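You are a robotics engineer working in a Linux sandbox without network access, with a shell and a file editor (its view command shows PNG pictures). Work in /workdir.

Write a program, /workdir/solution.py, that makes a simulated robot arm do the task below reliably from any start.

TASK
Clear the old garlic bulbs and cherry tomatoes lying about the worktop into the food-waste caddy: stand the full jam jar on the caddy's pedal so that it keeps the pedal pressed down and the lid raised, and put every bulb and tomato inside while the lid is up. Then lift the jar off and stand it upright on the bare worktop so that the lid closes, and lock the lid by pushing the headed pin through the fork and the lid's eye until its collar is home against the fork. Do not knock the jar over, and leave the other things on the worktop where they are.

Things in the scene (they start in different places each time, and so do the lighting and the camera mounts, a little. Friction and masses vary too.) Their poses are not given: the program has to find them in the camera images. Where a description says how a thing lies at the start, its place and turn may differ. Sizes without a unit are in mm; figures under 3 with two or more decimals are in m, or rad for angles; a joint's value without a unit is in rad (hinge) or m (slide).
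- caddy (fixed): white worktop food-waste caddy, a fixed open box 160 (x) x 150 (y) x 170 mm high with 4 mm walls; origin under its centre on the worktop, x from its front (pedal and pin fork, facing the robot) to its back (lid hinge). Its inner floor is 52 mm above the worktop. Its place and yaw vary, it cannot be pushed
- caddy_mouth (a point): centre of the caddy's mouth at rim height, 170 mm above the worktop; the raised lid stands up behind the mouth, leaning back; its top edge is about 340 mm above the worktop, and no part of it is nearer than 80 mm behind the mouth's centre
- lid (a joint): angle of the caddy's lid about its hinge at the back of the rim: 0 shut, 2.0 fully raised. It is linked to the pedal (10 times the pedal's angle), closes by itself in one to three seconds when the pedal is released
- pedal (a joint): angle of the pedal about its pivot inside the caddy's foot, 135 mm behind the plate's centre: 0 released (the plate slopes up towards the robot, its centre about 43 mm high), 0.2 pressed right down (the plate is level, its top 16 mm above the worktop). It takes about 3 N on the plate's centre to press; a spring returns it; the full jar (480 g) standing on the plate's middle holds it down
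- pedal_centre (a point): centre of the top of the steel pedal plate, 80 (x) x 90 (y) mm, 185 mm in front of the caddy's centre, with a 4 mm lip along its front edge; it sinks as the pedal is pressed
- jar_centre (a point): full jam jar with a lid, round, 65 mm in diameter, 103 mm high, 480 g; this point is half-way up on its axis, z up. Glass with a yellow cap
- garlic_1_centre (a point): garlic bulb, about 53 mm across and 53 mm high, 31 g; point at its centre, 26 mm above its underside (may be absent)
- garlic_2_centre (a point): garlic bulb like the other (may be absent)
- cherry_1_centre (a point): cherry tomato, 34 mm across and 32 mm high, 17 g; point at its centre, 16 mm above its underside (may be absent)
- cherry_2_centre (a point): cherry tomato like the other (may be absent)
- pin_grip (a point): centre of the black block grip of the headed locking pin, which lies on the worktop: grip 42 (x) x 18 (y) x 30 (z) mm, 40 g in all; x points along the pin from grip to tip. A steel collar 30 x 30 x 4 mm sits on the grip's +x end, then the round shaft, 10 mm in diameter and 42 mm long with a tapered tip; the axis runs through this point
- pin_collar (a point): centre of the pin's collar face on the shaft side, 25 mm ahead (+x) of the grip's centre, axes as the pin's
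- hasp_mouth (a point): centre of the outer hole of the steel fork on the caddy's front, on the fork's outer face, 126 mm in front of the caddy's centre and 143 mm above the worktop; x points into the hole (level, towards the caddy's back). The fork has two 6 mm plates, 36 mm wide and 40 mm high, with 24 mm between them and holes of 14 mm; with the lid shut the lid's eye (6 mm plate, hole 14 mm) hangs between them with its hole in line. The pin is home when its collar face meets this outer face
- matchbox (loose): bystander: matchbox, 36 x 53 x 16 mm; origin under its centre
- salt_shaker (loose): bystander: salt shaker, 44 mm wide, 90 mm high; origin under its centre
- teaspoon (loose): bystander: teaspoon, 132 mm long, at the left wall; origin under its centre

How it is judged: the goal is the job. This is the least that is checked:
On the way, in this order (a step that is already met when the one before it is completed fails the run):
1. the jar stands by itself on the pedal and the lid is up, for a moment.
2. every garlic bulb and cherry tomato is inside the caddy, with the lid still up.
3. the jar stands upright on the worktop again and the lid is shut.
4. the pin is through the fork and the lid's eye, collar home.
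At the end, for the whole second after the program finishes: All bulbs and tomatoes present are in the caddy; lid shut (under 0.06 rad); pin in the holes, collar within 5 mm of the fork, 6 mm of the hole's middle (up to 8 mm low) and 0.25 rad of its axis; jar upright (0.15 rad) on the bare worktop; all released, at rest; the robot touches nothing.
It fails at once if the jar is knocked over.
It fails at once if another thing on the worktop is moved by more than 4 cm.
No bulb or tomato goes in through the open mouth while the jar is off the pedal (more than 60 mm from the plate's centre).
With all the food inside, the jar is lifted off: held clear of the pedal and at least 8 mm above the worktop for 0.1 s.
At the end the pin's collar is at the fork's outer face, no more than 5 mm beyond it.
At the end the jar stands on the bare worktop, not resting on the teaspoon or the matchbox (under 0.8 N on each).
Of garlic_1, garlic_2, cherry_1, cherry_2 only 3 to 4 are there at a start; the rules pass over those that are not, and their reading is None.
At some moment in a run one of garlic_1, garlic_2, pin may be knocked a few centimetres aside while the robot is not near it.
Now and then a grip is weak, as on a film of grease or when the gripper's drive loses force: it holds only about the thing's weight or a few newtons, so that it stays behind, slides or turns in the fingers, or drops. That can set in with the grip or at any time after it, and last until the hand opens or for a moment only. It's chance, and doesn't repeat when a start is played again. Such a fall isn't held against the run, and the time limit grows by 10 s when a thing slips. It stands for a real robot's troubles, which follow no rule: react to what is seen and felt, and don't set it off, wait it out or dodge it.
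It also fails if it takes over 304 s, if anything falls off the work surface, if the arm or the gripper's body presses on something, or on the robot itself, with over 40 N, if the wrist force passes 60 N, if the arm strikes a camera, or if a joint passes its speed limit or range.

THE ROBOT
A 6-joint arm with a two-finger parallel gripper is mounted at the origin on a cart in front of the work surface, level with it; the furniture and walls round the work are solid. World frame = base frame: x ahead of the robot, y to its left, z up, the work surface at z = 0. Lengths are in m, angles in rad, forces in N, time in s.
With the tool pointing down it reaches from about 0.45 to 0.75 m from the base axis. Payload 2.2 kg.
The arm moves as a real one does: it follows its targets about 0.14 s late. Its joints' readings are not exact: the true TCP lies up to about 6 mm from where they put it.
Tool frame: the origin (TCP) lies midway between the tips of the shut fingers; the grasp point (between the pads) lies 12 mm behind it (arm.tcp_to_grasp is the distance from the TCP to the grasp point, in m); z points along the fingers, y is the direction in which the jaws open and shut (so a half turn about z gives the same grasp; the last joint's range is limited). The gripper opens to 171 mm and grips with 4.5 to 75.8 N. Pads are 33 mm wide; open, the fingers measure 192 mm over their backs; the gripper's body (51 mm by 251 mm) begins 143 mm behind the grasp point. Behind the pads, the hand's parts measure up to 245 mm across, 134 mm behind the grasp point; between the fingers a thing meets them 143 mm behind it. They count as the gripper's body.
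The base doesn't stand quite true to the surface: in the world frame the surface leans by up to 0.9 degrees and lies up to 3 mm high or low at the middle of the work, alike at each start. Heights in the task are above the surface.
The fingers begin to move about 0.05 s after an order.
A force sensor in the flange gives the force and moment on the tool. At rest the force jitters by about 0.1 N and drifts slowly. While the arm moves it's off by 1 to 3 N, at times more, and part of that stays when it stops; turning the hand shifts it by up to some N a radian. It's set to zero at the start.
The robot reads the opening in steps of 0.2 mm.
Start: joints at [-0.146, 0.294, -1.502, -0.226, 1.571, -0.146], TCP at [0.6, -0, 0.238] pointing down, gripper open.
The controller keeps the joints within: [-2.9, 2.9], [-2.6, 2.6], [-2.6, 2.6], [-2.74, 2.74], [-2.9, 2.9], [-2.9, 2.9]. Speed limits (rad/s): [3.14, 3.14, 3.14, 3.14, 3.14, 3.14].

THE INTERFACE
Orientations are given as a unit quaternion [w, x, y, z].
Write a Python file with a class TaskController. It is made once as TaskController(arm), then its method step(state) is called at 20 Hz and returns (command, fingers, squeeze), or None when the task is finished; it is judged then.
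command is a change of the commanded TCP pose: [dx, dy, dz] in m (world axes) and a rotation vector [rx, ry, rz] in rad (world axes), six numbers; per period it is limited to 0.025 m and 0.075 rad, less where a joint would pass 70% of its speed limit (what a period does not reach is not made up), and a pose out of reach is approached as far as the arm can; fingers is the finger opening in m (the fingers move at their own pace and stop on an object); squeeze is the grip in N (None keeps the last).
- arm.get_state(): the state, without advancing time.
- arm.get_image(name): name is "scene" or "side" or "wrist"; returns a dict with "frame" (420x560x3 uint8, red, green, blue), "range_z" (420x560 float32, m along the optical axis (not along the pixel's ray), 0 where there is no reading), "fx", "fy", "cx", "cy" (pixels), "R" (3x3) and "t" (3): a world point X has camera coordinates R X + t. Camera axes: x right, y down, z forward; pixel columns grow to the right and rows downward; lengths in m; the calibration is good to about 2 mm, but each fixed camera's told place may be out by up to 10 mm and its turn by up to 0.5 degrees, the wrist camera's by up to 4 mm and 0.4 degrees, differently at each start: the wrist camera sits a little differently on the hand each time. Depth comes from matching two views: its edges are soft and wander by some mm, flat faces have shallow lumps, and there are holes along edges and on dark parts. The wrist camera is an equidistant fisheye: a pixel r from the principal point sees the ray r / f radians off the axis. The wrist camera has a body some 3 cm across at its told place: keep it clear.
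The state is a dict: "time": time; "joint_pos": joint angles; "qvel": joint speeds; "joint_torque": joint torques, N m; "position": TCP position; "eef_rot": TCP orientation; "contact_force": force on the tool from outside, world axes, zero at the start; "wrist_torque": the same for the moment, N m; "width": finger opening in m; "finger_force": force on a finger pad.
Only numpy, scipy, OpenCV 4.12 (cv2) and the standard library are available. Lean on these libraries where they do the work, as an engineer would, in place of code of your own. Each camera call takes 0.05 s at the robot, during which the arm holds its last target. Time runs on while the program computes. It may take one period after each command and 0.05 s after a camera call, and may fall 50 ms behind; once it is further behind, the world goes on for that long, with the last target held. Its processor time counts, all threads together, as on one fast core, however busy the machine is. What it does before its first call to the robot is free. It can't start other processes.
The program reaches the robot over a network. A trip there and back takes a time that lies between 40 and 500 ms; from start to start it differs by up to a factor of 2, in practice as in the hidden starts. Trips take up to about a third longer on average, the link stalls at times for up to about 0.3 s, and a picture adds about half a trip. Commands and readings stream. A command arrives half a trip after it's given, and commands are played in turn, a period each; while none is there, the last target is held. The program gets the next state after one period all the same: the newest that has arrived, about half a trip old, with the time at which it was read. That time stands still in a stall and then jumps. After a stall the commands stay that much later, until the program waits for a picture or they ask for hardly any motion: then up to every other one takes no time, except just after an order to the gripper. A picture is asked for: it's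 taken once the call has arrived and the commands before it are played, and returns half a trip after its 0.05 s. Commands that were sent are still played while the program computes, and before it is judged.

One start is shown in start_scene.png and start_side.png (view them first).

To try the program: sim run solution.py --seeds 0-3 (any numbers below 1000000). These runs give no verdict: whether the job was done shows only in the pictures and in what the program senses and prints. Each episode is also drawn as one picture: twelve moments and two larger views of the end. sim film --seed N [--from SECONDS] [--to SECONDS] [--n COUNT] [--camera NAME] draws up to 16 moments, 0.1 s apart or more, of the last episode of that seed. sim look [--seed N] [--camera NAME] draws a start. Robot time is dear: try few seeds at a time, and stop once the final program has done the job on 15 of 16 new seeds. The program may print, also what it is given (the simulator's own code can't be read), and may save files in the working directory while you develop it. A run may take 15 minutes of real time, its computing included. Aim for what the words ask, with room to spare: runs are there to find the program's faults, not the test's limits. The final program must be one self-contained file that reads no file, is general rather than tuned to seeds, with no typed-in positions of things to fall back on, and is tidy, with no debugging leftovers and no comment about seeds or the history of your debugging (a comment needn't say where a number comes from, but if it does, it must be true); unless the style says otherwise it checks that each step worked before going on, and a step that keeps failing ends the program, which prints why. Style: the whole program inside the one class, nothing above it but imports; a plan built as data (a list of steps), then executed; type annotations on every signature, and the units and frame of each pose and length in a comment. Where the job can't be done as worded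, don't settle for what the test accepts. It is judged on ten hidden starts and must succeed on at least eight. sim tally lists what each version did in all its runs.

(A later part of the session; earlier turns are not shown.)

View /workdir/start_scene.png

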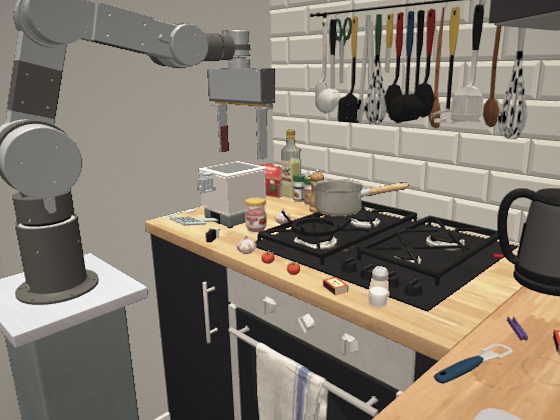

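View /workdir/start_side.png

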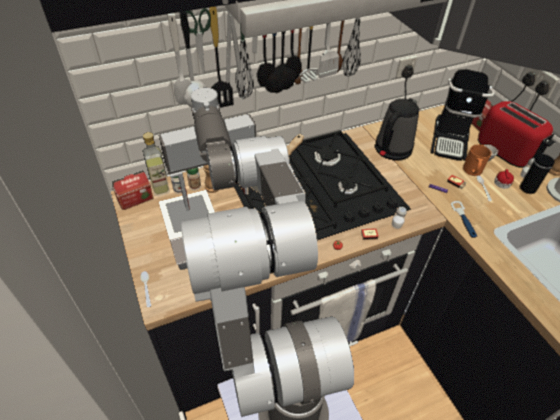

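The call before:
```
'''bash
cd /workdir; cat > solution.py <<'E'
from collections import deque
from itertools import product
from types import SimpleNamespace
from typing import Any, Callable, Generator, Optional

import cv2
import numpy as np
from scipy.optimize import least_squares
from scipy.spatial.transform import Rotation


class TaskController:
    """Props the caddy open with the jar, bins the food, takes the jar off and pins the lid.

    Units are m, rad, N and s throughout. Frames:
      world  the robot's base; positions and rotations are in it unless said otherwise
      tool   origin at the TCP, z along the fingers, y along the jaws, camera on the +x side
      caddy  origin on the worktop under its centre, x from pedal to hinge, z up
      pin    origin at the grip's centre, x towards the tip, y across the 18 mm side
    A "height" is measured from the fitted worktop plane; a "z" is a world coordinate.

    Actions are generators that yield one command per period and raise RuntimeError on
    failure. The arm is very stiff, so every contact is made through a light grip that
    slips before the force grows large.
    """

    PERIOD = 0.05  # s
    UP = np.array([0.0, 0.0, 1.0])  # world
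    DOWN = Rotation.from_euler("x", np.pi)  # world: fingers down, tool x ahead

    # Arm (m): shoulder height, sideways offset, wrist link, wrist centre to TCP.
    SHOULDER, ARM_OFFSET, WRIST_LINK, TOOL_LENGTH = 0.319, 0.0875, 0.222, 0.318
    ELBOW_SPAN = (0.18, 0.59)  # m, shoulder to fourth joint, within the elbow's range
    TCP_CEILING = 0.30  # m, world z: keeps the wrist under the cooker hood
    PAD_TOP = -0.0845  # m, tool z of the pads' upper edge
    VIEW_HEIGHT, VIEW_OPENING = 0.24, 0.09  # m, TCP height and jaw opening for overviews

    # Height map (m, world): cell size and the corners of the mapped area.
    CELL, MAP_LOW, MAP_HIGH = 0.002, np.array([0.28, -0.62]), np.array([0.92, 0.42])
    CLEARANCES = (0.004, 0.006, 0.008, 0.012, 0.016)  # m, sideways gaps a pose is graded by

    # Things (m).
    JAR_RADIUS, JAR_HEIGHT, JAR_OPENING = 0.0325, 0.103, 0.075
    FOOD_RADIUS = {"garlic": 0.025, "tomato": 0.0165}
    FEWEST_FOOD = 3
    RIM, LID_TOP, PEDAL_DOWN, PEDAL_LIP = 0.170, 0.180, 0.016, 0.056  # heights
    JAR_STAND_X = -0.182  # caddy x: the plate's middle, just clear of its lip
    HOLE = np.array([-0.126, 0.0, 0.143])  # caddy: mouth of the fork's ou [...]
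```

                self.lid_up = True
                return
            if tilt < 0.2 and under < 0.004:
                yield from self._set_down(0.0)
                return
            if self._height(self.jar) < under + 0.003:
                yield from self._open(self.state["width"] + 0.004)
                yield from self._grip("jar", self.jar, self.JAR_RADIUS, (0.055, 0.075))
                self._measure_held_jar((yield from self._look()))
            axis = self.rot.apply(self.load.axis)
            upright = Rotation.align_vectors([self.UP], [axis])[0] * self.rot
            spot, rot = self._free_spot(self.jar, upright, self.load.base, self.JAR_RADIUS,
                                        self.JAR_OPENING)
            yield from self._travel(spot + 0.009 * self.UP - rot.apply(self.load.base), rot,
                                    self._load_lost)
        raise RuntimeError("found nowhere to stand the jar")

    def _open(self, width: float) -> Generator:
        self.opening = width
        start = self.state["time"]
        while self.state["time"] < start + 2.0 and self.state["width"] < width - 0.001:
            yield from self._wait(self.PERIOD)
        yield from self._wait(0.1)

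    def _release(self) -> Generator:
        """Opens the jaws a little and draws the hand straight up, clear of what it held."""
        jar = self.state["width"] > 0.055 and np.linalg.norm(self.jar[:2] - self.pos[:2]) < 0.05
        self.load = None
        yield from self._open(self.JAR_OPENING if jar else self.state["width"] + 0.016)
        top = self.jar[2] + self.JAR_HEIGHT + 0.025 if jar else self.pos[2] + 0.06
        top = np.clip(top, self.pos[2], self.TCP_CEILING)
        yield from self._move(self.pos + (top - self.pos[2]) * self.UP, self.rot, 0.1)
        if jar:
            self._stamp(self.jar, self.JAR_RADIUS, self.JAR_HEIGHT)

    # ---------------------------------------------------------------- motion

    @staticmethod
    def _reported_rot(state: dict) -> Rotation:
        return Rotation.from_quat(state["eef_rot"], scalar_first=True)

    def _hand_rot(self, yaw: Any, lean: Any, roll: Any = 0.0) -> Rotation:
        """Hand turned by `yaw`; `lean` tips its body back, `roll` to its right."""
        angles = np.stack(np.broadcast_arrays(yaw, roll, np.negative(lean)), -1)
        return Rotation.from_euler("ZXY", angles) * self.DOWN

    def _force(self) -> np.ndarray:
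        return np.mean(self.forces, axis=0)

    def _command(self, pos: np.ndarray, rot: Rotation) -> Generator:
        change = np.r_[pos - self.pos, (rot * self.rot.inv()).as_rotvec()]
        self.pos, self.rot = pos, rot
        yield change, float(self.opening), float(self.squeeze)

    def _wait(self, seconds: float) -> Generator:
        for _ in range(round(seconds / self.PERIOD)):
            yield from self._command(self.pos, self.rot)

    def _creep(self, velocity: np.ndarray) -> Generator:
        """One period at `velocity` (m/s, world), then holds while the link is stalled."""
        before = self.state["time"]
        yield from self._command(self.pos + velocity * self.PERIOD, self.rot)
        while self.state["time"] == before:
            yield from self._wait(self.PERIOD)

    def _settle(self, tolerance: float = 0.001) -> Generator:
        """Waits for arm and fingers to arrive; adopts the arm's pose if it cannot get there."""
        start, width = self.state["time"], np.inf
        while self.state["time"] < start + 1.5:
            near = np.linalg.norm(self.state["position"] - self.pos) < tolerance
            still = np.abs(self.state["qvel"]).max() < 25 * tolerance
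            jaws = abs(self.state["width"] - width) < 0.0005
            if near and still and jaws:
                return
            width = self.state["width"]
            yield from self._creep(np.zeros(3))
        if np.linalg.norm(self.state["position"] - self.pos) > 0.003:
            self.pos, self.rot = np.array(self.state["position"]), self._reported_rot(self.state)

    def _follow(self, points: np.ndarray, share: np.ndarray, rot: Rotation, speed: float,
                alarm: Optional[Callable] = None) -> Generator:
        """Runs along `points` (world), having made `share` of the turn to `rot` at each.

        Returns False if `alarm` stopped it; backs off and raises if the hand hits something.
        """
        first, turn = self.rot, (rot * self.rot.inv()).as_rotvec()
        steps = np.maximum(np.linalg.norm(np.diff(points, axis=0), axis=1),
                           0.25 * np.diff(share) * np.linalg.norm(turn))
        along = np.r_[0, np.cumsum(steps + 1e-9)]
        accel = max(0.2, 2.8 * speed)  # m/s2
        done, pace, rest, trail = 0.0, 0.0, self._force(), deque([self.pos], maxlen=8)
        while done < along[-1]:
            if alarm is not None and alarm():
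                return False
            if np.linalg.norm(self.forces[-1] - rest) > 18.0:
                yield from self._command(trail[max(0, len(trail) - 3)], self.rot)
                for pos in reversed(list(trail)[:-3]):
                    yield from self._command(pos, self.rot)
                raise RuntimeError("the hand ran into something")
            pace = min(speed, pace + accel * self.PERIOD, np.sqrt(1.6 * accel * (along[-1] - done)))
            done = min(along[-1], done + max(pace, 0.004) * self.PERIOD)
            pos = np.array([np.interp(done, along, column) for column in points.T])
            trail.append(pos)
            yield from self._command(
                pos, Rotation.from_rotvec(np.interp(done, along, share) * turn) * first)
        return True

    def _move(self, pos: np.ndarray, rot: Rotation, speed: float,
              alarm: Optional[Callable] = None) -> Generator:
        """Straight move to a TCP pose (world)."""
        return (yield from self._follow(np.array([self.pos, pos]), np.array([0.0, 1.0]), rot,
                                        speed, alarm))

    def _descend(self, pos: np.ndarray) -> Generator:
        """Lines up over `pos` (world) and goes down to it, slowly at the end."""
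        yield from self._move(np.r_[pos[:2], self.pos[2]], self.rot, 0.1)
        if self.pos[2] > pos[2] + 0.012:
            yield from self._move(pos + 0.012 * self.UP, self.rot, 0.11)
        yield from self._move(pos, self.rot, 0.03)
        yield from self._settle(0.002)

    def _travel(self, pos: np.ndarray, rot: Rotation, alarm: Optional[Callable] = None,
                stay_clear: bool = False) -> Generator:
        """Goes to a TCP pose (world) over the obstacles, or with `stay_clear` to a safe
        height above it. A load is carried low, so that it has not far to fall."""
        points, share = self._route(pos, rot)
        speed = self.FREE_SPEED if self.load is None else self.HANDLING[self.load.kind][2]
        if points[0, 2] > self.pos[2] + 0.001:
            if not (yield from self._move(points[0], self.rot, speed, alarm)):
                return
        points[0] = self.pos
        if (yield from self._follow(points, share, rot, speed, alarm)) and not stay_clear:
            yield from self._move(pos, rot, min(speed, 0.1), alarm)

    def _view(self, target: np.ndarray, height: float = VIEW_HEIGHT) -> Generator:
        """Looks down at `target` (world x, y) from as near as reach and wall allow."""
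        xy = np.array([target[0] - 0.06, min(target[1], self.wall @ [target[0], 1] - 0.15)])
        xy *= np.clip(np.linalg.norm(xy), 0.44, 0.68) / np.linalg.norm(xy)
        self.opening = self.VIEW_OPENING
        yield from self._travel(np.r_[xy, height], self.DOWN, stay_clear=True)
        return (yield from self._look())

    # ---------------------------------------------------------------- clearance and routes

    @staticmethod
    def _box_points(centre: tuple, half: tuple, spacing: float = 0.008) -> np.ndarray:
        """Points on the surface of an axis-aligned box."""
        axes = [np.linspace(-1, 1, max(2, int(np.ceil(2 * h / spacing)) + 1)) for h in half]
        unit = np.stack(np.meshgrid(*axes), -1).reshape(-1, 3)
        return np.array(centre) + unit[np.abs(unit).max(1) == 1] * half

    def _hand_points(self, opening: float) -> tuple:
        """The hand's outline (tool frame) and the gap (m) each point needs beneath it."""
        fingers = []
        for side in (-1, 1):
            finger = self._box_points((0, side * (opening / 2 + 0.0053), -0.073),
                                      (0.016, 0.0053, 0.073), 0.011)
            fingers.append(finger[(finger[:, 2] > -0.001) | (abs(finger[:, 0]) > 0.015)])
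        body = self._box_points((0, 0, -0.191), (0.0255, 0.1255, 0.045), 0.015)
        body = body[(body[:, 2] > -0.147) | (body[:, 2] < -0.235) | (abs(body[:, 1]) > 0.125)]
        camera = self._box_points(tuple(self.camera.pos), (0.02, 0.02, 0.02), 0.014)
        rest = np.vstack([body, camera])
        fingers = np.vstack(fingers)
        return np.vstack([fingers, rest]), np.r_[[0.003] * len(fingers), [0.01] * len(rest)]

    @staticmethod
    def _turned(rots: Rotation, points: np.ndarray) -> np.ndarray:
        """Every point under every rotation, as (rotations, points, 3)."""
        return points @ rots.as_matrix().transpose(0, 2, 1)

    def _wall_gap(self, points: np.ndarray) -> np.ndarray:
        return (self.wall[0] * points[..., 0] + self.wall[1] - points[..., 1]).min(-1)

    def _reachable(self, tcp: np.ndarray, rots: Rotation, margin: float) -> np.ndarray:
        """Whether each TCP pose (world) suits the elbow and the last joint and clears the hood."""
        axes = rots.as_matrix()
        wrist = tcp - self.TOOL_LENGTH * axes[:, :, 2]
        radius = np.maximum(np.hypot(wrist[:, 0], wrist[:, 1]), self.ARM_OFFSET)
        base = np.arctan2(wrist[:, 1], wrist[:, 0]) - np.arcsin(self.ARM_OFFSET / radius)
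        link = np.cross(axes[:, :, 2], np.c_[-np.sin(base), np.cos(base), 0 * base])
        joint = wrist - self.WRIST_LINK * link / np.linalg.norm(link, axis=1, keepdims=True)
        span = np.hypot(joint[:, 0] * np.cos(base) + joint[:, 1] * np.sin(base),
                        joint[:, 2] - self.SHOULDER)
        last = base - np.arctan2(axes[:, 1, 0], axes[:, 0, 0])
        return ((span > self.ELBOW_SPAN[0] + margin) & (span < self.ELBOW_SPAN[1] - margin)
                & (abs(last) < 2.5) & (tcp[:, 2] < self.TCP_CEILING))

    def _obstacles(self, swing: bool = False) -> np.ndarray:
        """The height map with the caddy drawn in; `swing` adds all that the lid sweeps."""
        heights = self.heights.copy()
        if self.caddy is None:
            return heights
        x, y = self.caddy.grid[..., 0], abs(self.caddy.grid[..., 1])
        parts = [((abs(x) < 0.083) & (y < 0.078), self.LID_TOP),
                 ((x > -0.127) & (x < 0) & (y < 0.0185), self.LID_TOP)]
        if not (self.lid_up or swing):
            parts.append(((x > -0.222) & (x < -0.08) & (y < 0.046),
                          self.PEDAL_LIP + 0.2 * (-0.218 - x)))
        if self.lid_up or swing:
            parts += [((x > 0.075) & (x < 0.175) & (y < 0.078),
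                       np.minimum(0.19 + 2.2 * (x - 0.075), 0.345)),
                      ((x > 0.112) & (x < 0.175) & (y < 0.0185), 0.375)]
        if swing:
            for radius, half_width in ((0.166, 0.078), (0.198, 0.0165)):
                arc = 0.175 + np.sqrt(np.maximum(radius ** 2 - (x - 0.082) ** 2, 0))
                parts.append(((x > 0.082 - radius) & (x < 0.1) & (y < half_width), arc))
        for where, height in parts:
            heights = np.maximum(heights, np.where(where, height, 0).astype(np.float32))
        return heights

    def _disc(self, radius: float) -> np.ndarray:
        size = 2 * round(radius / self.CELL) + 1
        return cv2.getStructuringElement(cv2.MORPH_ELLIPSE, (size, size))

    def _room(self, tcp: np.ndarray, rots: Rotation, opening: float, swing: bool = False,
              spare: Optional[tuple] = None) -> np.ndarray:
        """Sideways gap round the hand at each TCP pose (world), 0 where it does not fit.

        `spare` gives the centres (world) and radius of the thing to be gripped.
        """
        outline, gaps = self._hand_points(opening)
        points = tcp[:, None] + self._turned(rots, outline)
        heights = self._obstacles(swing)
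        if spare is not None:
            for centre in np.atleast_2d(spare[0]):
                under = self._within(centre, spare[1]) & (heights < 0.12)
                heights[under] = 0
        cells, above = self._cells(points), self._height(points) - gaps
        room = np.zeros(len(tcp))
        for gap in self.CLEARANCES:
            room[(above > cv2.dilate(heights, self._disc(gap))[cells]).all(1)] = gap
        room = np.minimum(room, self._wall_gap(points) - 0.006)
        return np.where(self._reachable(tcp, rots, 0.008) & (room >= 0.004), room, 0.0)

    @staticmethod
    def _best(room: np.ndarray, penalty: np.ndarray, what: str) -> int:
        if not (room > 0).any():
            raise RuntimeError(f"there is no room for the hand at the {what}")
        return int(np.argmax(np.where(room > 0, room - penalty, -np.inf)))

    def _free_spot(self, near: np.ndarray, rot: Rotation, base: np.ndarray, radius: float,
                   opening: float) -> tuple:
        """A bare spot (world) close to `near` for a load whose base is at `base` (tool
        frame), and `rot` turned about the vertical so that the hand fits there."""
        free = (self.bare & (self._obstacles() < 0.004)).astype(np.uint8)
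        clear = cv2.distanceTransform(free, cv2.DIST_L2, 5)[::3, ::3] * self.CELL - radius
        xy, clear = self.grid[::3, ::3][clear > 0.012], clear[clear > 0.012]
        cost = np.linalg.norm(xy - near[:2], axis=1) - 4 * np.minimum(clear, 0.03)
        turn = np.radians(np.arange(-100, 101, 20))
        rots = Rotation.from_euler("z", turn[:, None]) * rot
        for i in np.argsort(cost)[:400:8]:
            spot = np.r_[xy[i], self._surface(xy[i])]
            tcp = spot - rots.apply(base)
            tcp[:, 2] = np.maximum(tcp[:, 2], spot[2] + 0.012)
            room = self._room(tcp, rots, opening)
            if room.max() >= 0.012:
                return spot, rots[self._best(room, 0.003 * abs(turn), "free spot")]
        raise RuntimeError("there is no free spot on the worktop")

    def _route(self, goal: np.ndarray, rot: Rotation) -> tuple:
        """The cheapest of some two-leg routes to a TCP pose, each as low as is safe.

        Returns its points (world) and the share of the turn made at each.
        """
        outline, gaps = self._hand_points(self.state["width"])
        if self.load is None:
            wider = self._hand_points(self.opening)[0]
            outline, gaps = np.vstack([outline, wider]), np.r_[gaps, gaps] + 0.015
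        else:
            ground = self.HANDLING[self.load.kind][3]
            outline = np.vstack([outline, self.load.points])
            gaps = np.r_[gaps + 0.005, [ground - 0.001] * len(self.load.points)]
        slow = self.load is not None and self.load.kind == "jar"
        heights = cv2.dilate(self._obstacles(), self._disc(0.008 if slow else 0.014))
        start, turn = self.pos[:2], (rot * self.rot.inv()).as_rotvec()
        length = np.linalg.norm(goal[:2] - start)
        vias = [(start + goal[:2]) / 2]
        if length > 0.04:
            vias += [vias[0] + shift for shift in product((-0.08, -0.04, 0.04), (-0.06, 0, 0.06))]
            vias += [np.array([start[0], goal[1]]), np.array([goal[0], start[1]])]
            vias = [v for v in vias if v[0] >= min(start[0], goal[0]) - 0.01]
        u = np.linspace(0, 1, 2 * int((length + 0.13 * np.linalg.norm(turn)) / 0.012) + 5)
        best = (np.inf, None, None)
        for share in (u, np.clip(2 * u, 0, 1), np.clip(2 * u - 1, 0, 1)):
            rots = Rotation.from_rotvec(np.outer(share, turn)) * self.rot
            hand = self._turned(rots, outline).astype(np.float32)
            for via in vias:
                xy = np.stack([np.interp(u, (0, 0.5, 1), c) for c in zip(start, via, goal)], 1)
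                points = np.c_[xy, 0 * u][:, None].astype(np.float32) + hand
                z = (heights[self._cells(points)] + gaps - self._height(points)).max(1)
                z[0], z[-1] = max(z[0], self.pos[2]), max(z[-1], goal[2])
                run = np.r_[0, np.cumsum(np.linalg.norm(np.diff(xy, axis=0), axis=1))]
                z = (z - 1.5 * abs(run[:, None] - run)).max(1)
                z = np.minimum(np.maximum.accumulate(z), np.maximum.accumulate(z[::-1])[::-1])
                path = np.c_[xy, z]
                wall = self._wall_gap(points)
                if wall.min() < min(0.009, wall[0]) or not self._reachable(path, rots, 0)[1:].all():
                    continue
                moves = np.linalg.norm(np.diff(np.vstack([self.pos, path, goal]), axis=0), axis=1)
                drop = 0.0 if self.load is None else np.diff(run) @ (z[1:] - z.min())
                cost = moves.sum() + (40 if slow else 10) * drop + (share is not u) * 0.03
                if cost < best[0]:
                    best = (cost, path, share)
                if self.load is None and share is u and z.max() < max(z[0], z[-1]) + 0.03:
                    return best[1:]
        if best[1] is None:
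            raise RuntimeError("there is no clear route")
        return best[1:]

    # ---------------------------------------------------------------- frames and the map

    def _surface(self, points: np.ndarray) -> Any:
        """World z of the worktop under `points` (world)."""
        return self.plane[0] * points[..., 0] + self.plane[1] * points[..., 1] + self.plane[2]

    def _height(self, points: np.ndarray) -> Any:
        return points[..., 2] - self._surface(points)

    def _to_caddy(self, points: np.ndarray) -> np.ndarray:
        local = (points - self.caddy.pos) @ self.caddy.rot.as_matrix()
        local[..., 2] = self._height(points)
        return local

    def _from_caddy(self, local: Any) -> np.ndarray:
        points = self.caddy.pos + self.caddy.rot.apply(local)
        points[..., 2] += self._surface(points)
        return points

    def _cells(self, points: np.ndarray) -> tuple:
        return tuple(np.clip(((points[..., k] - self.MAP_LOW[k]) / self.CELL).astype(np.int32),
                             0, self.heights.shape[k] - 1) for k in (0, 1))

    def _cell_heights(self, points: np.ndarray) -> np.ndarray:
        return self._obstacles()[self._cells(points)]

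    def _within(self, centre: np.ndarray, radius: float) -> np.ndarray:
        return np.linalg.norm(self.grid - centre[:2], axis=-1) < radius

    def _erase(self, centre: np.ndarray, radius: float) -> None:
        """Takes a thing that is being picked up off the map."""
        disc = self._within(centre, radius)
        self.heights[disc] = 0
        self.bare[disc] = self._height(centre) < 0.03

    def _stamp(self, base: np.ndarray, radius: float, height: float) -> None:
        """Puts a cylinder that stands at `base` (world) on the map."""
        self.heights[self._within(base, radius + 0.002)] = self._height(base) + height

    def _raster(self, points: np.ndarray, values: np.ndarray) -> np.ndarray:
        """The largest value per map cell, with pinholes filled; -1 where there is none."""
        raster = np.full(self.heights.shape, -1, np.float32)
        np.maximum.at(raster, self._cells(points), values.astype(np.float32))
        closed = cv2.morphologyEx(raster, cv2.MORPH_CLOSE, np.ones((3, 3), np.uint8))
        return np.where(raster > -1, raster, closed)

    def _blobs(self, points: np.ndarray, least_width: float) -> list:
        """Splits points (world) into patches at least `least_width` wide, seen from above."""
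        mask = (self._raster(points, np.ones(len(points))) > 0).astype(np.uint8)
        mask = cv2.morphologyEx(mask, cv2.MORPH_CLOSE, self._disc(0.004))
        mask = cv2.morphologyEx(mask, cv2.MORPH_OPEN, self._disc(least_width / 2))
        count, labels, stats, _ = cv2.connectedComponentsWithStats(mask)
        label = labels[self._cells(points)]
        return [(points[label == i], stats[i, cv2.CC_STAT_AREA] * self.CELL ** 2)
                for i in range(1, count) if (label == i).sum() > 20]

    # ---------------------------------------------------------------- seeing

    def _calibrate(self, image: dict) -> None:
        """Sets up the fisheye's rays and corrects its told place by the open fingers."""
        rows, columns = np.indices(image["range_z"].shape)
        rays = np.stack([(columns - image["cx"]) / image["fx"],
                         (rows - image["cy"]) / image["fy"]], -1)
        angle = np.maximum(np.linalg.norm(rays, axis=-1, keepdims=True), 1e-9)
        rays = np.dstack([rays * np.tan(angle) / angle, np.ones(rows.shape)])
        to_tool = self._reported_rot(self.state).as_matrix().T
        told = to_tool @ (-image["R"].T @ image["t"] - self.state["position"])
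        tool_rays = rays @ image["R"] @ to_tool.T
        valid = self._sound_depth(image["range_z"])
        x, y, z = (told + tool_rays * image["range_z"][..., None])[valid].T
        red, green = image["frame"][valid][:, :2].astype(float).T
        errors = []
        for side in (-1, 1):
            across = y - side * self.state["width"] / 2
            finger = (abs(x) < 0.03) & (abs(across) < 0.018) & (z > -0.11) & (z < -0.02)
            pad = finger & (red > 1.4 * green + 3)
            face = finger & (abs(x) < 0.008) & (z > -0.07)
            if pad.sum() > 100 and face.sum() > 100:
                errors.append([np.percentile(x[finger], [1, 99]).mean(), np.median(across[face]),
                               np.percentile(z[pad], 3) - self.PAD_TOP])
        shift = -np.clip(np.mean(errors, axis=0), -0.006, 0.006) if errors else np.zeros(3)
        self.camera = SimpleNamespace(rays=rays, tool_rays=tool_rays, shift=shift, pos=told + shift)

    @staticmethod
    def _sound_depth(depth: np.ndarray) -> np.ndarray:
        """Pixels with a reading that does not float between a near and a far surface."""
        window = np.ones((5, 5), np.uint8)
        nearest = cv2.erode(np.where(depth > 0, depth, np.float32(9)), window)
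        slack = 0.02 * depth
        return (depth > 0) & ((depth - nearest < slack) | (cv2.dilate(depth, window) - depth < slack))

    def _look(self) -> Generator:
        """Takes a wrist picture at rest and, if the hand is empty, updates what is known.

        The view holds the points above the worktop: xyz (world), tool (tool frame), height,
        and colour as OpenCV hue, saturation 0..1 and brightness relative to the worktop's.
        """
        yield from self._settle()
        image = self.arm.get_image("wrist")
        if self.camera is None:
            self._calibrate(image)
        depth = image["range_z"]
        tool = self.camera.pos + self.camera.tool_rays * depth[..., None]
        x, y, z = abs(tool[..., 0]), abs(tool[..., 1]) - self.state["width"] / 2, tool[..., 2]
        fingers = (x < 0.02) & (y > -0.002) & (y < 0.014) & (z < 0.002)
        body = (x < 0.035) & (abs(tool[..., 1]) < 0.132) & (z < -0.135)
        hand = cv2.dilate(((fingers | body) & (depth > 0)).astype(np.uint8), np.ones((9, 9)))
        keep = self._sound_depth(depth) & (hand == 0)
        xyz = (self.camera.rays[keep] * depth[keep, None] - image["t"]) @ image["R"]
        xyz += self.rot.apply(self.camera.shift)
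        hsv = cv2.cvtColor(image["frame"], cv2.COLOR_RGB2HSV)[keep] / np.array([1, 255, 255])
        inside = ((xyz[:, :2] > self.MAP_LOW) & (xyz[:, :2] < self.MAP_HIGH)).all(1)
        inside &= xyz[:, 2] > -0.025
        xyz, tool, (hue, sat, val) = xyz[inside], tool[keep][inside], hsv[inside].T
        wood = (hue > 6) & (hue < 30) & (sat > 0.22) & (val > 0.15)
        self._fit_plane(xyz[wood][::7])
        height = self._height(xyz)
        wood &= abs(height) < 0.004
        bright = np.median(val[wood]) if wood.sum() > 200 else 0.7
        up = height > 0.008
        view = SimpleNamespace(xyz=xyz[up], tool=tool[up], height=height[up], hue=hue[up],
                               sat=sat[up], val=val[up] / bright, food=[])
        if self.load is None:
            self._update_map(xyz, height, wood)
            if self.caddy is not None:
                self._find_jar(view)
                view.food = self._track_food(view)
        yield from self._wait(self.PERIOD)
        return view

    def _fit_plane(self, points: np.ndarray) -> None:
        """Refits the worktop's plane to wood-coloured points (world), if enough are seen."""
        for band in (0.015, 0.005, 0.0025, 0.002):
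            flat = points[abs(self._height(points)) < band]
            if len(flat) < 600:
                return
            self.plane = np.linalg.lstsq(np.c_[flat[:, :2], np.ones(len(flat))], flat[:, 2])[0]

    def _update_map(self, xyz: np.ndarray, height: np.ndarray, wood: np.ndarray) -> None:
        """Overwrites the cells seen, leaving out the wall and the caddy, which are modelled."""
        keep = (height > -0.005) & (self._wall_gap(xyz[:, None]) > 0.012)
        if self.caddy is not None:
            x, y, z = self._to_caddy(xyz).T
            keep &= ~((x > -0.135) & (x < 0.19) & (abs(y) < 0.088) & (z > 0.115))
            keep &= ~((abs(x) < 0.087) & (abs(y) < 0.082))
        tops = self._raster(xyz[keep], height[keep])
        seen = tops > -1
        self.heights[seen] = np.where(tops < 0.004, 0, tops)[seen]
        wooden = self._raster(xyz[keep], wood[keep]) > 0
        self.bare[seen] = (cv2.medianBlur(wooden.astype(np.uint8), 3) > 0)[seen]

    def _locate_wall(self, view: SimpleNamespace) -> None:
        high = view.xyz[(view.height > 0.2) & (view.xyz[:, 1] > 0)]
        if len(high) < 500:
            raise RuntimeError("the wall is not to be seen")
        high = high[abs(high[:, 1] - np.median(high[:, 1])) < 0.015]
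        self.wall = np.polyfit(high[:, 0], high[:, 1], 1)
        self.heights[self._wall_gap(self.grid[:, :, None]) < 0.014] = 0

    def _locate_caddy(self, view: SimpleNamespace) -> None:
        """Finds the caddy by its shut lid, the one broad flat top at that height."""
        level = (abs(view.height - self.LID_TOP) < 0.006) & (self._wall_gap(view.xyz[:, None]) > 0.012)
        blobs = self._blobs(view.xyz[level], 0.05)
        if not blobs:
            raise RuntimeError("the caddy is not to be seen")
        lid = max(blobs, key=lambda blob: blob[1])[0][:, :2]
        centre, _, angle = cv2.minAreaRect(lid.astype(np.float32))
        yaw = np.radians((angle + 45) % 90 - 45)
        # The opening rounded the corners and trimmed the edges: refit to the four edges.
        centre, top = np.array(centre), view.xyz[level, :2]
        for _ in range(2):
            axes = Rotation.from_euler("z", yaw).as_matrix()[:2, :2]
            local = (top - centre) @ axes
            local = local[(abs(local) < [0.09, 0.085]).all(1)]
            shift, slopes = np.zeros(2), []
            for k, side in product((0, 1), (-1, 1)):
                strips = [(c, local[abs(local[:, 1 - k] - c) < 0.004, k] * side)
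                          for c in np.r_[-0.064:-0.02:0.008, 0.024:0.068:0.008]]
                edge = np.array([(c, side * s.max()) for c, s in strips if len(s)])
                edge = edge[abs(edge[:, 1] - np.median(edge[:, 1])) < 0.004]
                if len(edge) > 3:
                    slope, middle = np.polyfit(edge[:, 0], edge[:, 1], 1)
                    shift[k] += middle / 2
                    slopes.append(slope if k else -slope)
            if len(slopes) == 4:
                centre, yaw = centre + axes @ shift, yaw + np.median(slopes)
        rot = Rotation.from_euler("z", yaw)
        self.caddy = SimpleNamespace(pos=np.r_[centre, 0.0], rot=rot, yaw=yaw,
                                     grid=(self.grid - centre) @ rot.as_matrix()[:2, :2])
        x, y = self.caddy.grid[..., 0], abs(self.caddy.grid[..., 1])
        self.heights[(x > -0.14) & (x < 0.095) & (y < 0.09) & (self.heights > 0.115)] = 0

    def _fit_cap(self, view: SimpleNamespace) -> Optional[tuple]:
        """Centre and upward normal (world) of the top of the jar's yellow cap."""
        yellow = (view.hue > 17) & (view.hue < 36) & (view.sat > 0.4) & (view.height > 0.075)
        for points, area in self._blobs(view.xyz[yellow], 0.03):
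            top = points[points[:, 2] > np.percentile(points[:, 2], 30)]
            for band in (0.004, 0.002, 0.002):
                middle = top.mean(0)
                axes = np.linalg.svd(top - middle, full_matrices=False)[2]
                top = points[abs((points - middle) @ axes[2]) < band]
            flat = ((top - middle) @ axes[:2].T).astype(np.float32)
            centre, radius = cv2.minEnclosingCircle(flat * 1000)
            if area > 0.0015 and 26 < radius < 37 and abs(axes[2, 2]) > 0.7:
                return middle + np.array(centre) / 1000 @ axes[:2], axes[2] * np.sign(axes[2, 2])
        return None

    def _find_jar(self, view: SimpleNamespace) -> Optional[np.ndarray]:
        """Notes and returns the centre (world) of the standing jar's base."""
        cap = self._fit_cap(view)
        if cap is None or cap[1][2] < np.cos(0.25):
            return None
        self.jar = cap[0] - self.JAR_HEIGHT * self.UP
        return self.jar

    def _track_food(self, view: SimpleNamespace) -> list:
        """Merges the food in a view into the list of known food and returns those pieces."""
        seen: list = []
        for kind, centre in self._find_food(view):
            known = [f for f in self.food if f.kind == kind and not any(f is s for s in seen)
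                     and np.linalg.norm(f.centre - centre) < 1.2 * f.radius]
            item = known[0] if known else SimpleNamespace(
                kind=kind, radius=self.FOOD_RADIUS[kind], misses=0)
            item.centre = centre
            self.food += [] if known else [item]
            seen.append(item)
        return seen

    def _find_food(self, view: SimpleNamespace) -> list:
        """Kind and centre (world) of each red or pale ball of the right size outside the caddy."""
        local = self._to_caddy(view.xyz)
        loose = ((abs(local[:, 0]) > 0.087) | (abs(local[:, 1]) > 0.082)) & (view.height < 0.115)
        loose &= ~(np.linalg.norm(view.xyz[:, :2] - self.jar[:2], axis=1) < self.JAR_RADIUS + 0.004)
        loose &= self._wall_gap(view.xyz[:, None]) > 0.008
        colours = {"tomato": ((view.hue < 9) | (view.hue > 170)) & (view.sat > 0.5),
                   "garlic": (view.sat < 0.42) & (view.val > 0.33)}
        found = []
        for kind, radius in self.FOOD_RADIUS.items():
            points = view.xyz[loose & colours[kind]]
            tops = np.maximum(self._raster(points, self._height(points)), 0)
            smooth = cv2.GaussianBlur(tops, (0, 0), 0.5 * radius / self.CELL)
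            peaks = (smooth == cv2.dilate(smooth, self._disc(radius))) & (smooth > 0.5 * radius)
            for xy in self.grid[peaks]:
                centre = self._fit_ball(points, xy, radius)
                if centre is not None and self._lies_free(view, loose, centre, radius):
                    if all(np.linalg.norm(centre - other) > radius for _, other in found):
                        found.append((kind, centre))
        return found

    def _fit_ball(self, points: np.ndarray, xy: np.ndarray, radius: float) -> Optional[np.ndarray]:
        """Centre (world) of a ball of `radius` fitted to the points about `xy`, if it fits."""
        near = points[np.linalg.norm(points[:, :2] - xy, axis=1) < 1.25 * radius]
        if len(near) < 40 or np.linalg.norm(xy) > 0.85:
            return None
        sample = near[::len(near) // 300 + 1]
        guess = np.r_[xy, np.percentile(near[:, 2], 90) - radius]
        centre = least_squares(lambda c: np.linalg.norm(sample - c, axis=1) - radius, guess,
                               loss="soft_l1", f_scale=0.002, x_scale=0.01, max_nfev=15).x
        on = abs(np.linalg.norm(near - centre, axis=1) - radius) < 0.2 * radius
        cover = len(np.unique(np.round(near[on, :2] / 0.004), axis=0)) * 0.004 ** 2
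        return centre if on.mean() > 0.7 and cover > 0.5 * np.pi * radius ** 2 else None

    def _lies_free(self, view: SimpleNamespace, loose: np.ndarray, centre: np.ndarray,
                   radius: float) -> bool:
        """Whether a ball is a thing of its own, not the top or a part of something else."""
        distance = np.linalg.norm(view.xyz[:, :2] - centre[:2], axis=1)
        over = view.xyz[loose & (distance < 0.6 * radius), 2]
        lift = self._height(centre) - radius
        if lift < -0.45 * radius or (over > centre[2] + radius + 0.014).sum() > 10:
            return False
        ring = self._within(centre, radius + 0.016) & ~self._within(centre, radius + 0.006)
        around = self.heights[ring]
        # Only the hob or the pedal can hold it up, and then no bare worktop surrounds it.
        return bool(np.median(around) < self._height(centre) + 0.2 * radius
                    and (lift < 0.012 or self.bare[ring].mean() < 0.25 and lift < 0.05))

    @staticmethod
    def _box_distance(points: np.ndarray, boxes: tuple) -> np.ndarray:
        """Signed distance from each point to a union of (centre, half sizes) boxes."""
        centres, halves = np.array(boxes).transpose(1, 0, 2)
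        q = abs(points[:, None] - centres) - halves
        return (np.linalg.norm(np.maximum(q, 0), axis=2) + np.minimum(q.max(2), 0)).min(1)

    def _pin_distance(self, points: np.ndarray) -> np.ndarray:
        """Signed distance from points (pin frame) to the pin."""
        radius = np.interp(points[:, 0], (self.PIN_TIP - 0.008, self.PIN_TIP), (0.005, 0.003))
        q = np.c_[abs(points[:, 0] - 0.045) - 0.022, np.hypot(points[:, 1], points[:, 2]) - radius]
        shaft = np.linalg.norm(np.maximum(q, 0), axis=1) + np.minimum(q.max(1), 0)
        return np.minimum(shaft, self._box_distance(points, self.PIN_BOXES))

    def _fit_pin(self, points: np.ndarray, pos: np.ndarray, rot: Rotation) -> tuple:
        """Refines a pin pose (world) on points; also returns how well they bear it out, 0..1."""
        for band in (0.012, 0.004):
            local = rot.inv().apply(points - pos)
            local = local[self._pin_distance(local) < band]
            if len(local) < 60:
                return pos, rot, 0.0
            local = local[::len(local) // 500 + 1]
            change = least_squares(
                lambda c: np.r_[self._pin_distance((local - c[:3]) @ Rotation.from_rotvec(
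                    c[3:]).as_matrix()), 0.1 * c[:3], 0.004 * c[3:]],
                np.zeros(6), loss="soft_l1", f_scale=0.001, x_scale=[0.01] * 3 + [0.3] * 3,
                max_nfev=20).x
            pos, rot = pos + rot.apply(change[:3]), rot * Rotation.from_rotvec(change[3:])
        local = rot.inv().apply(points - pos)
        distance = self._pin_distance(local)
        on = local[abs(distance) < 0.002]
        length = np.histogram(on[:, 0], np.arange(-0.02, 0.066, 0.005))[0] > 3
        return pos, rot, float(length.mean() * len(on) / max(1, (distance < 0.005).sum()))

    def _find_pin(self, view: SimpleNamespace, near: Optional[np.ndarray] = None) -> Optional[tuple]:
        """The pin's pose (world), from dark patches the size of its grip, about `near` if given."""
        local = self._to_caddy(view.xyz)
        loose = (abs(local[:, 0]) > 0.087) | (abs(local[:, 1]) > 0.082)
        best, least = None, 0.45
        for blob, area in self._blobs(view.xyz[loose & (view.val < 0.5) & (view.height > 0.013)], 0.012):
            centre, size, angle = cv2.minAreaRect(blob[:, :2].astype(np.float32))
            if not (0.0003 < area < 0.0022 and 0.025 < max(size) < 0.062):
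                continue
            if near is not None and np.linalg.norm(centre - near[:2]) > 0.05:
                continue
            heading = np.radians(angle + 90 * (size[1] > size[0]))
            points = view.xyz[np.linalg.norm(view.xyz[:, :2] - centre, axis=1) < 0.08]
            top = np.percentile(blob[:, 2], 70)
            for flip, (roll, half) in product((0, np.pi), ((0, 0.015), (np.pi / 2, 0.009))):
                rot = Rotation.from_euler("ZX", [heading + flip, roll])
                pos, rot, support = self._fit_pin(points, np.r_[centre, top - half], rot)
                if support > least:
                    best, least = (pos, rot), support
        if best is not None:
            self.pin = best[0]
        return best

    def _fit_fork(self, view: SimpleNamespace) -> np.ndarray:
        """The mouth of the fork's hole (world), from the fork and the lid's strap."""
        hole = self._from_caddy(self.HOLE)
        local = self.caddy.rot.inv().apply(view.xyz - hole)
        local = local[(abs(local - [0.018, 0, 0.022]) < [0.022, 0.026, 0.02]).all(1)]
        if len(local) < 200:
            raise RuntimeError("the fork is not to be seen")
        local = local[::len(local) // 1500 + 1]
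        shift = least_squares(
            lambda c: np.r_[self._box_distance(local - c, self.FORK_BOXES), 0.1 * c], np.zeros(3),
            loss="soft_l1", f_scale=0.001, x_scale=0.01).x
        return hole + self.caddy.rot.apply(shift)
E
python3 - <<'E'
import re
s=open('/workdir/solution.py').read()
a=s.index('        near = view.xyz[np.linalg.norm(view.tool - [0.02');b=s.index('        pos, rot, support = max(fits')
s=s[:a]+'''        near = view.xyz[np.linalg.norm(view.tool, axis=1) < 0.085]
        # The jaws have squared the pin up, so it can only have slid or pitched between them.
        roll = 0.0 if self.state["width"] < 0.024 else np.pi / 2
        flip = np.pi * (self.load.rot.apply([1, 0, 0])[0] < 0)
        pos = self.pos + self.rot.apply(self.load.base * [1, 0, 1])
        fits = [self._fit_pin(near, pos, self.rot * Rotation.from_euler("YX", [flip + pitch, roll]))
                for pitch in (0.0, -0.4, 0.4, -0.8)]
'''+s[b:]
open('/workdir/solution.py','w').write(s)
E
cat > dev/off.py <<'E'
import sys,time; sys.path.insert(0,'/workdir')
from u import *
from solution import TaskController as TC
class Arm:
    tcp_to_grasp=.0115
    def get_image(s,n): return s.im
def look(c,im,st):
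    c.arm.im=im;c.state=st;c.pos=np.array(st['position']);c.rot=rot(st['eef_rot']);c.forces.append(np.zeros(3))
    c._settle=lambda *a:iter(())
    g=c._look()
    try:
        while 1: next(g)
    except StopIteration as e: return e.value
def mk(): return TC(Arm())
def showmap(c,f,swing=False):
    h=c._obstacles(swing)[::-1,::-1];a=cv2.applyColorMap(np.clip(np.sqrt(h/.25)*255,0,255).astype(np.uint8),cv2.COLORMAP_TURBO);a[c.bare[::-1,::-1]&(h<.004)]=(200,200,200)
    cv2.imwrite(f,cv2.resize(a,None,fx=2.5,fy=2.5,interpolation=0))
E
cat > dev/t1.py <<'E'
from off import *
D,_=pickle.load(open(glob.glob('data/probe*')[0],'rb'));D2,_=pickle.load(open('data/p2.pkl','rb'))
c=mk()
for i,(n,im,st) in enumerate(D[2:7]+D2):
    t=time.time();v=look(c,im,st)
    if i in(0,1,2): c._locate_wall(v);c._locate_caddy(v);print('caddy',c.caddy.pos,c.caddy.yaw,c.wall,c.camera.shift)
    t1=time.time();p=c._find_pin(v);t2=time.time()
    print(i,round(t1-t,2),round(t2-t1,2),'jar',c._find_jar(v),[(f.kind,f.centre) for f in v.food],'\n    pin',p and (p[0],c._height(p[0]).round(4),p[1].as_euler('ZYX')))
    try: print('    fork',c._to_caddy(c._fit_fork(v))-c.HOLE)
    except RuntimeError as e: pass
    if i==4: showmap(c,'a.png')
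print(len(c._hand_points(.07)[0]))
n,im,st=D2[2]
from types import SimpleNamespace as S
c.load=S(kind='pin',base=np.array([.004,0,-.005]),rot=Ro.identity());v=look(c,im,st);t=time.time();c._measure_held_pin(v);print(time.time()-t,c.load.base,c.load.rot.as_euler('ZYX'),c._height(c.pin))
E
python3 dev/t1.py
```

View /workdir/a.png

```text
Traceback (most recent call last):
  File "/workdir/dev/t1.py", line 6, in <module>
    if i in(0,1,2): c._locate_wall(v);c._locate_caddy(v);print('caddy',c.caddy.pos,c.caddy.yaw,c.wall,c.camera.shift)
                    ~~~~~~~~~~~~~~^^^
  File "/workdir/solution.py", line 1149, in _locate_wall
    raise RuntimeError("the wall is not to be seen")
RuntimeError: the wall is not to be seen
```

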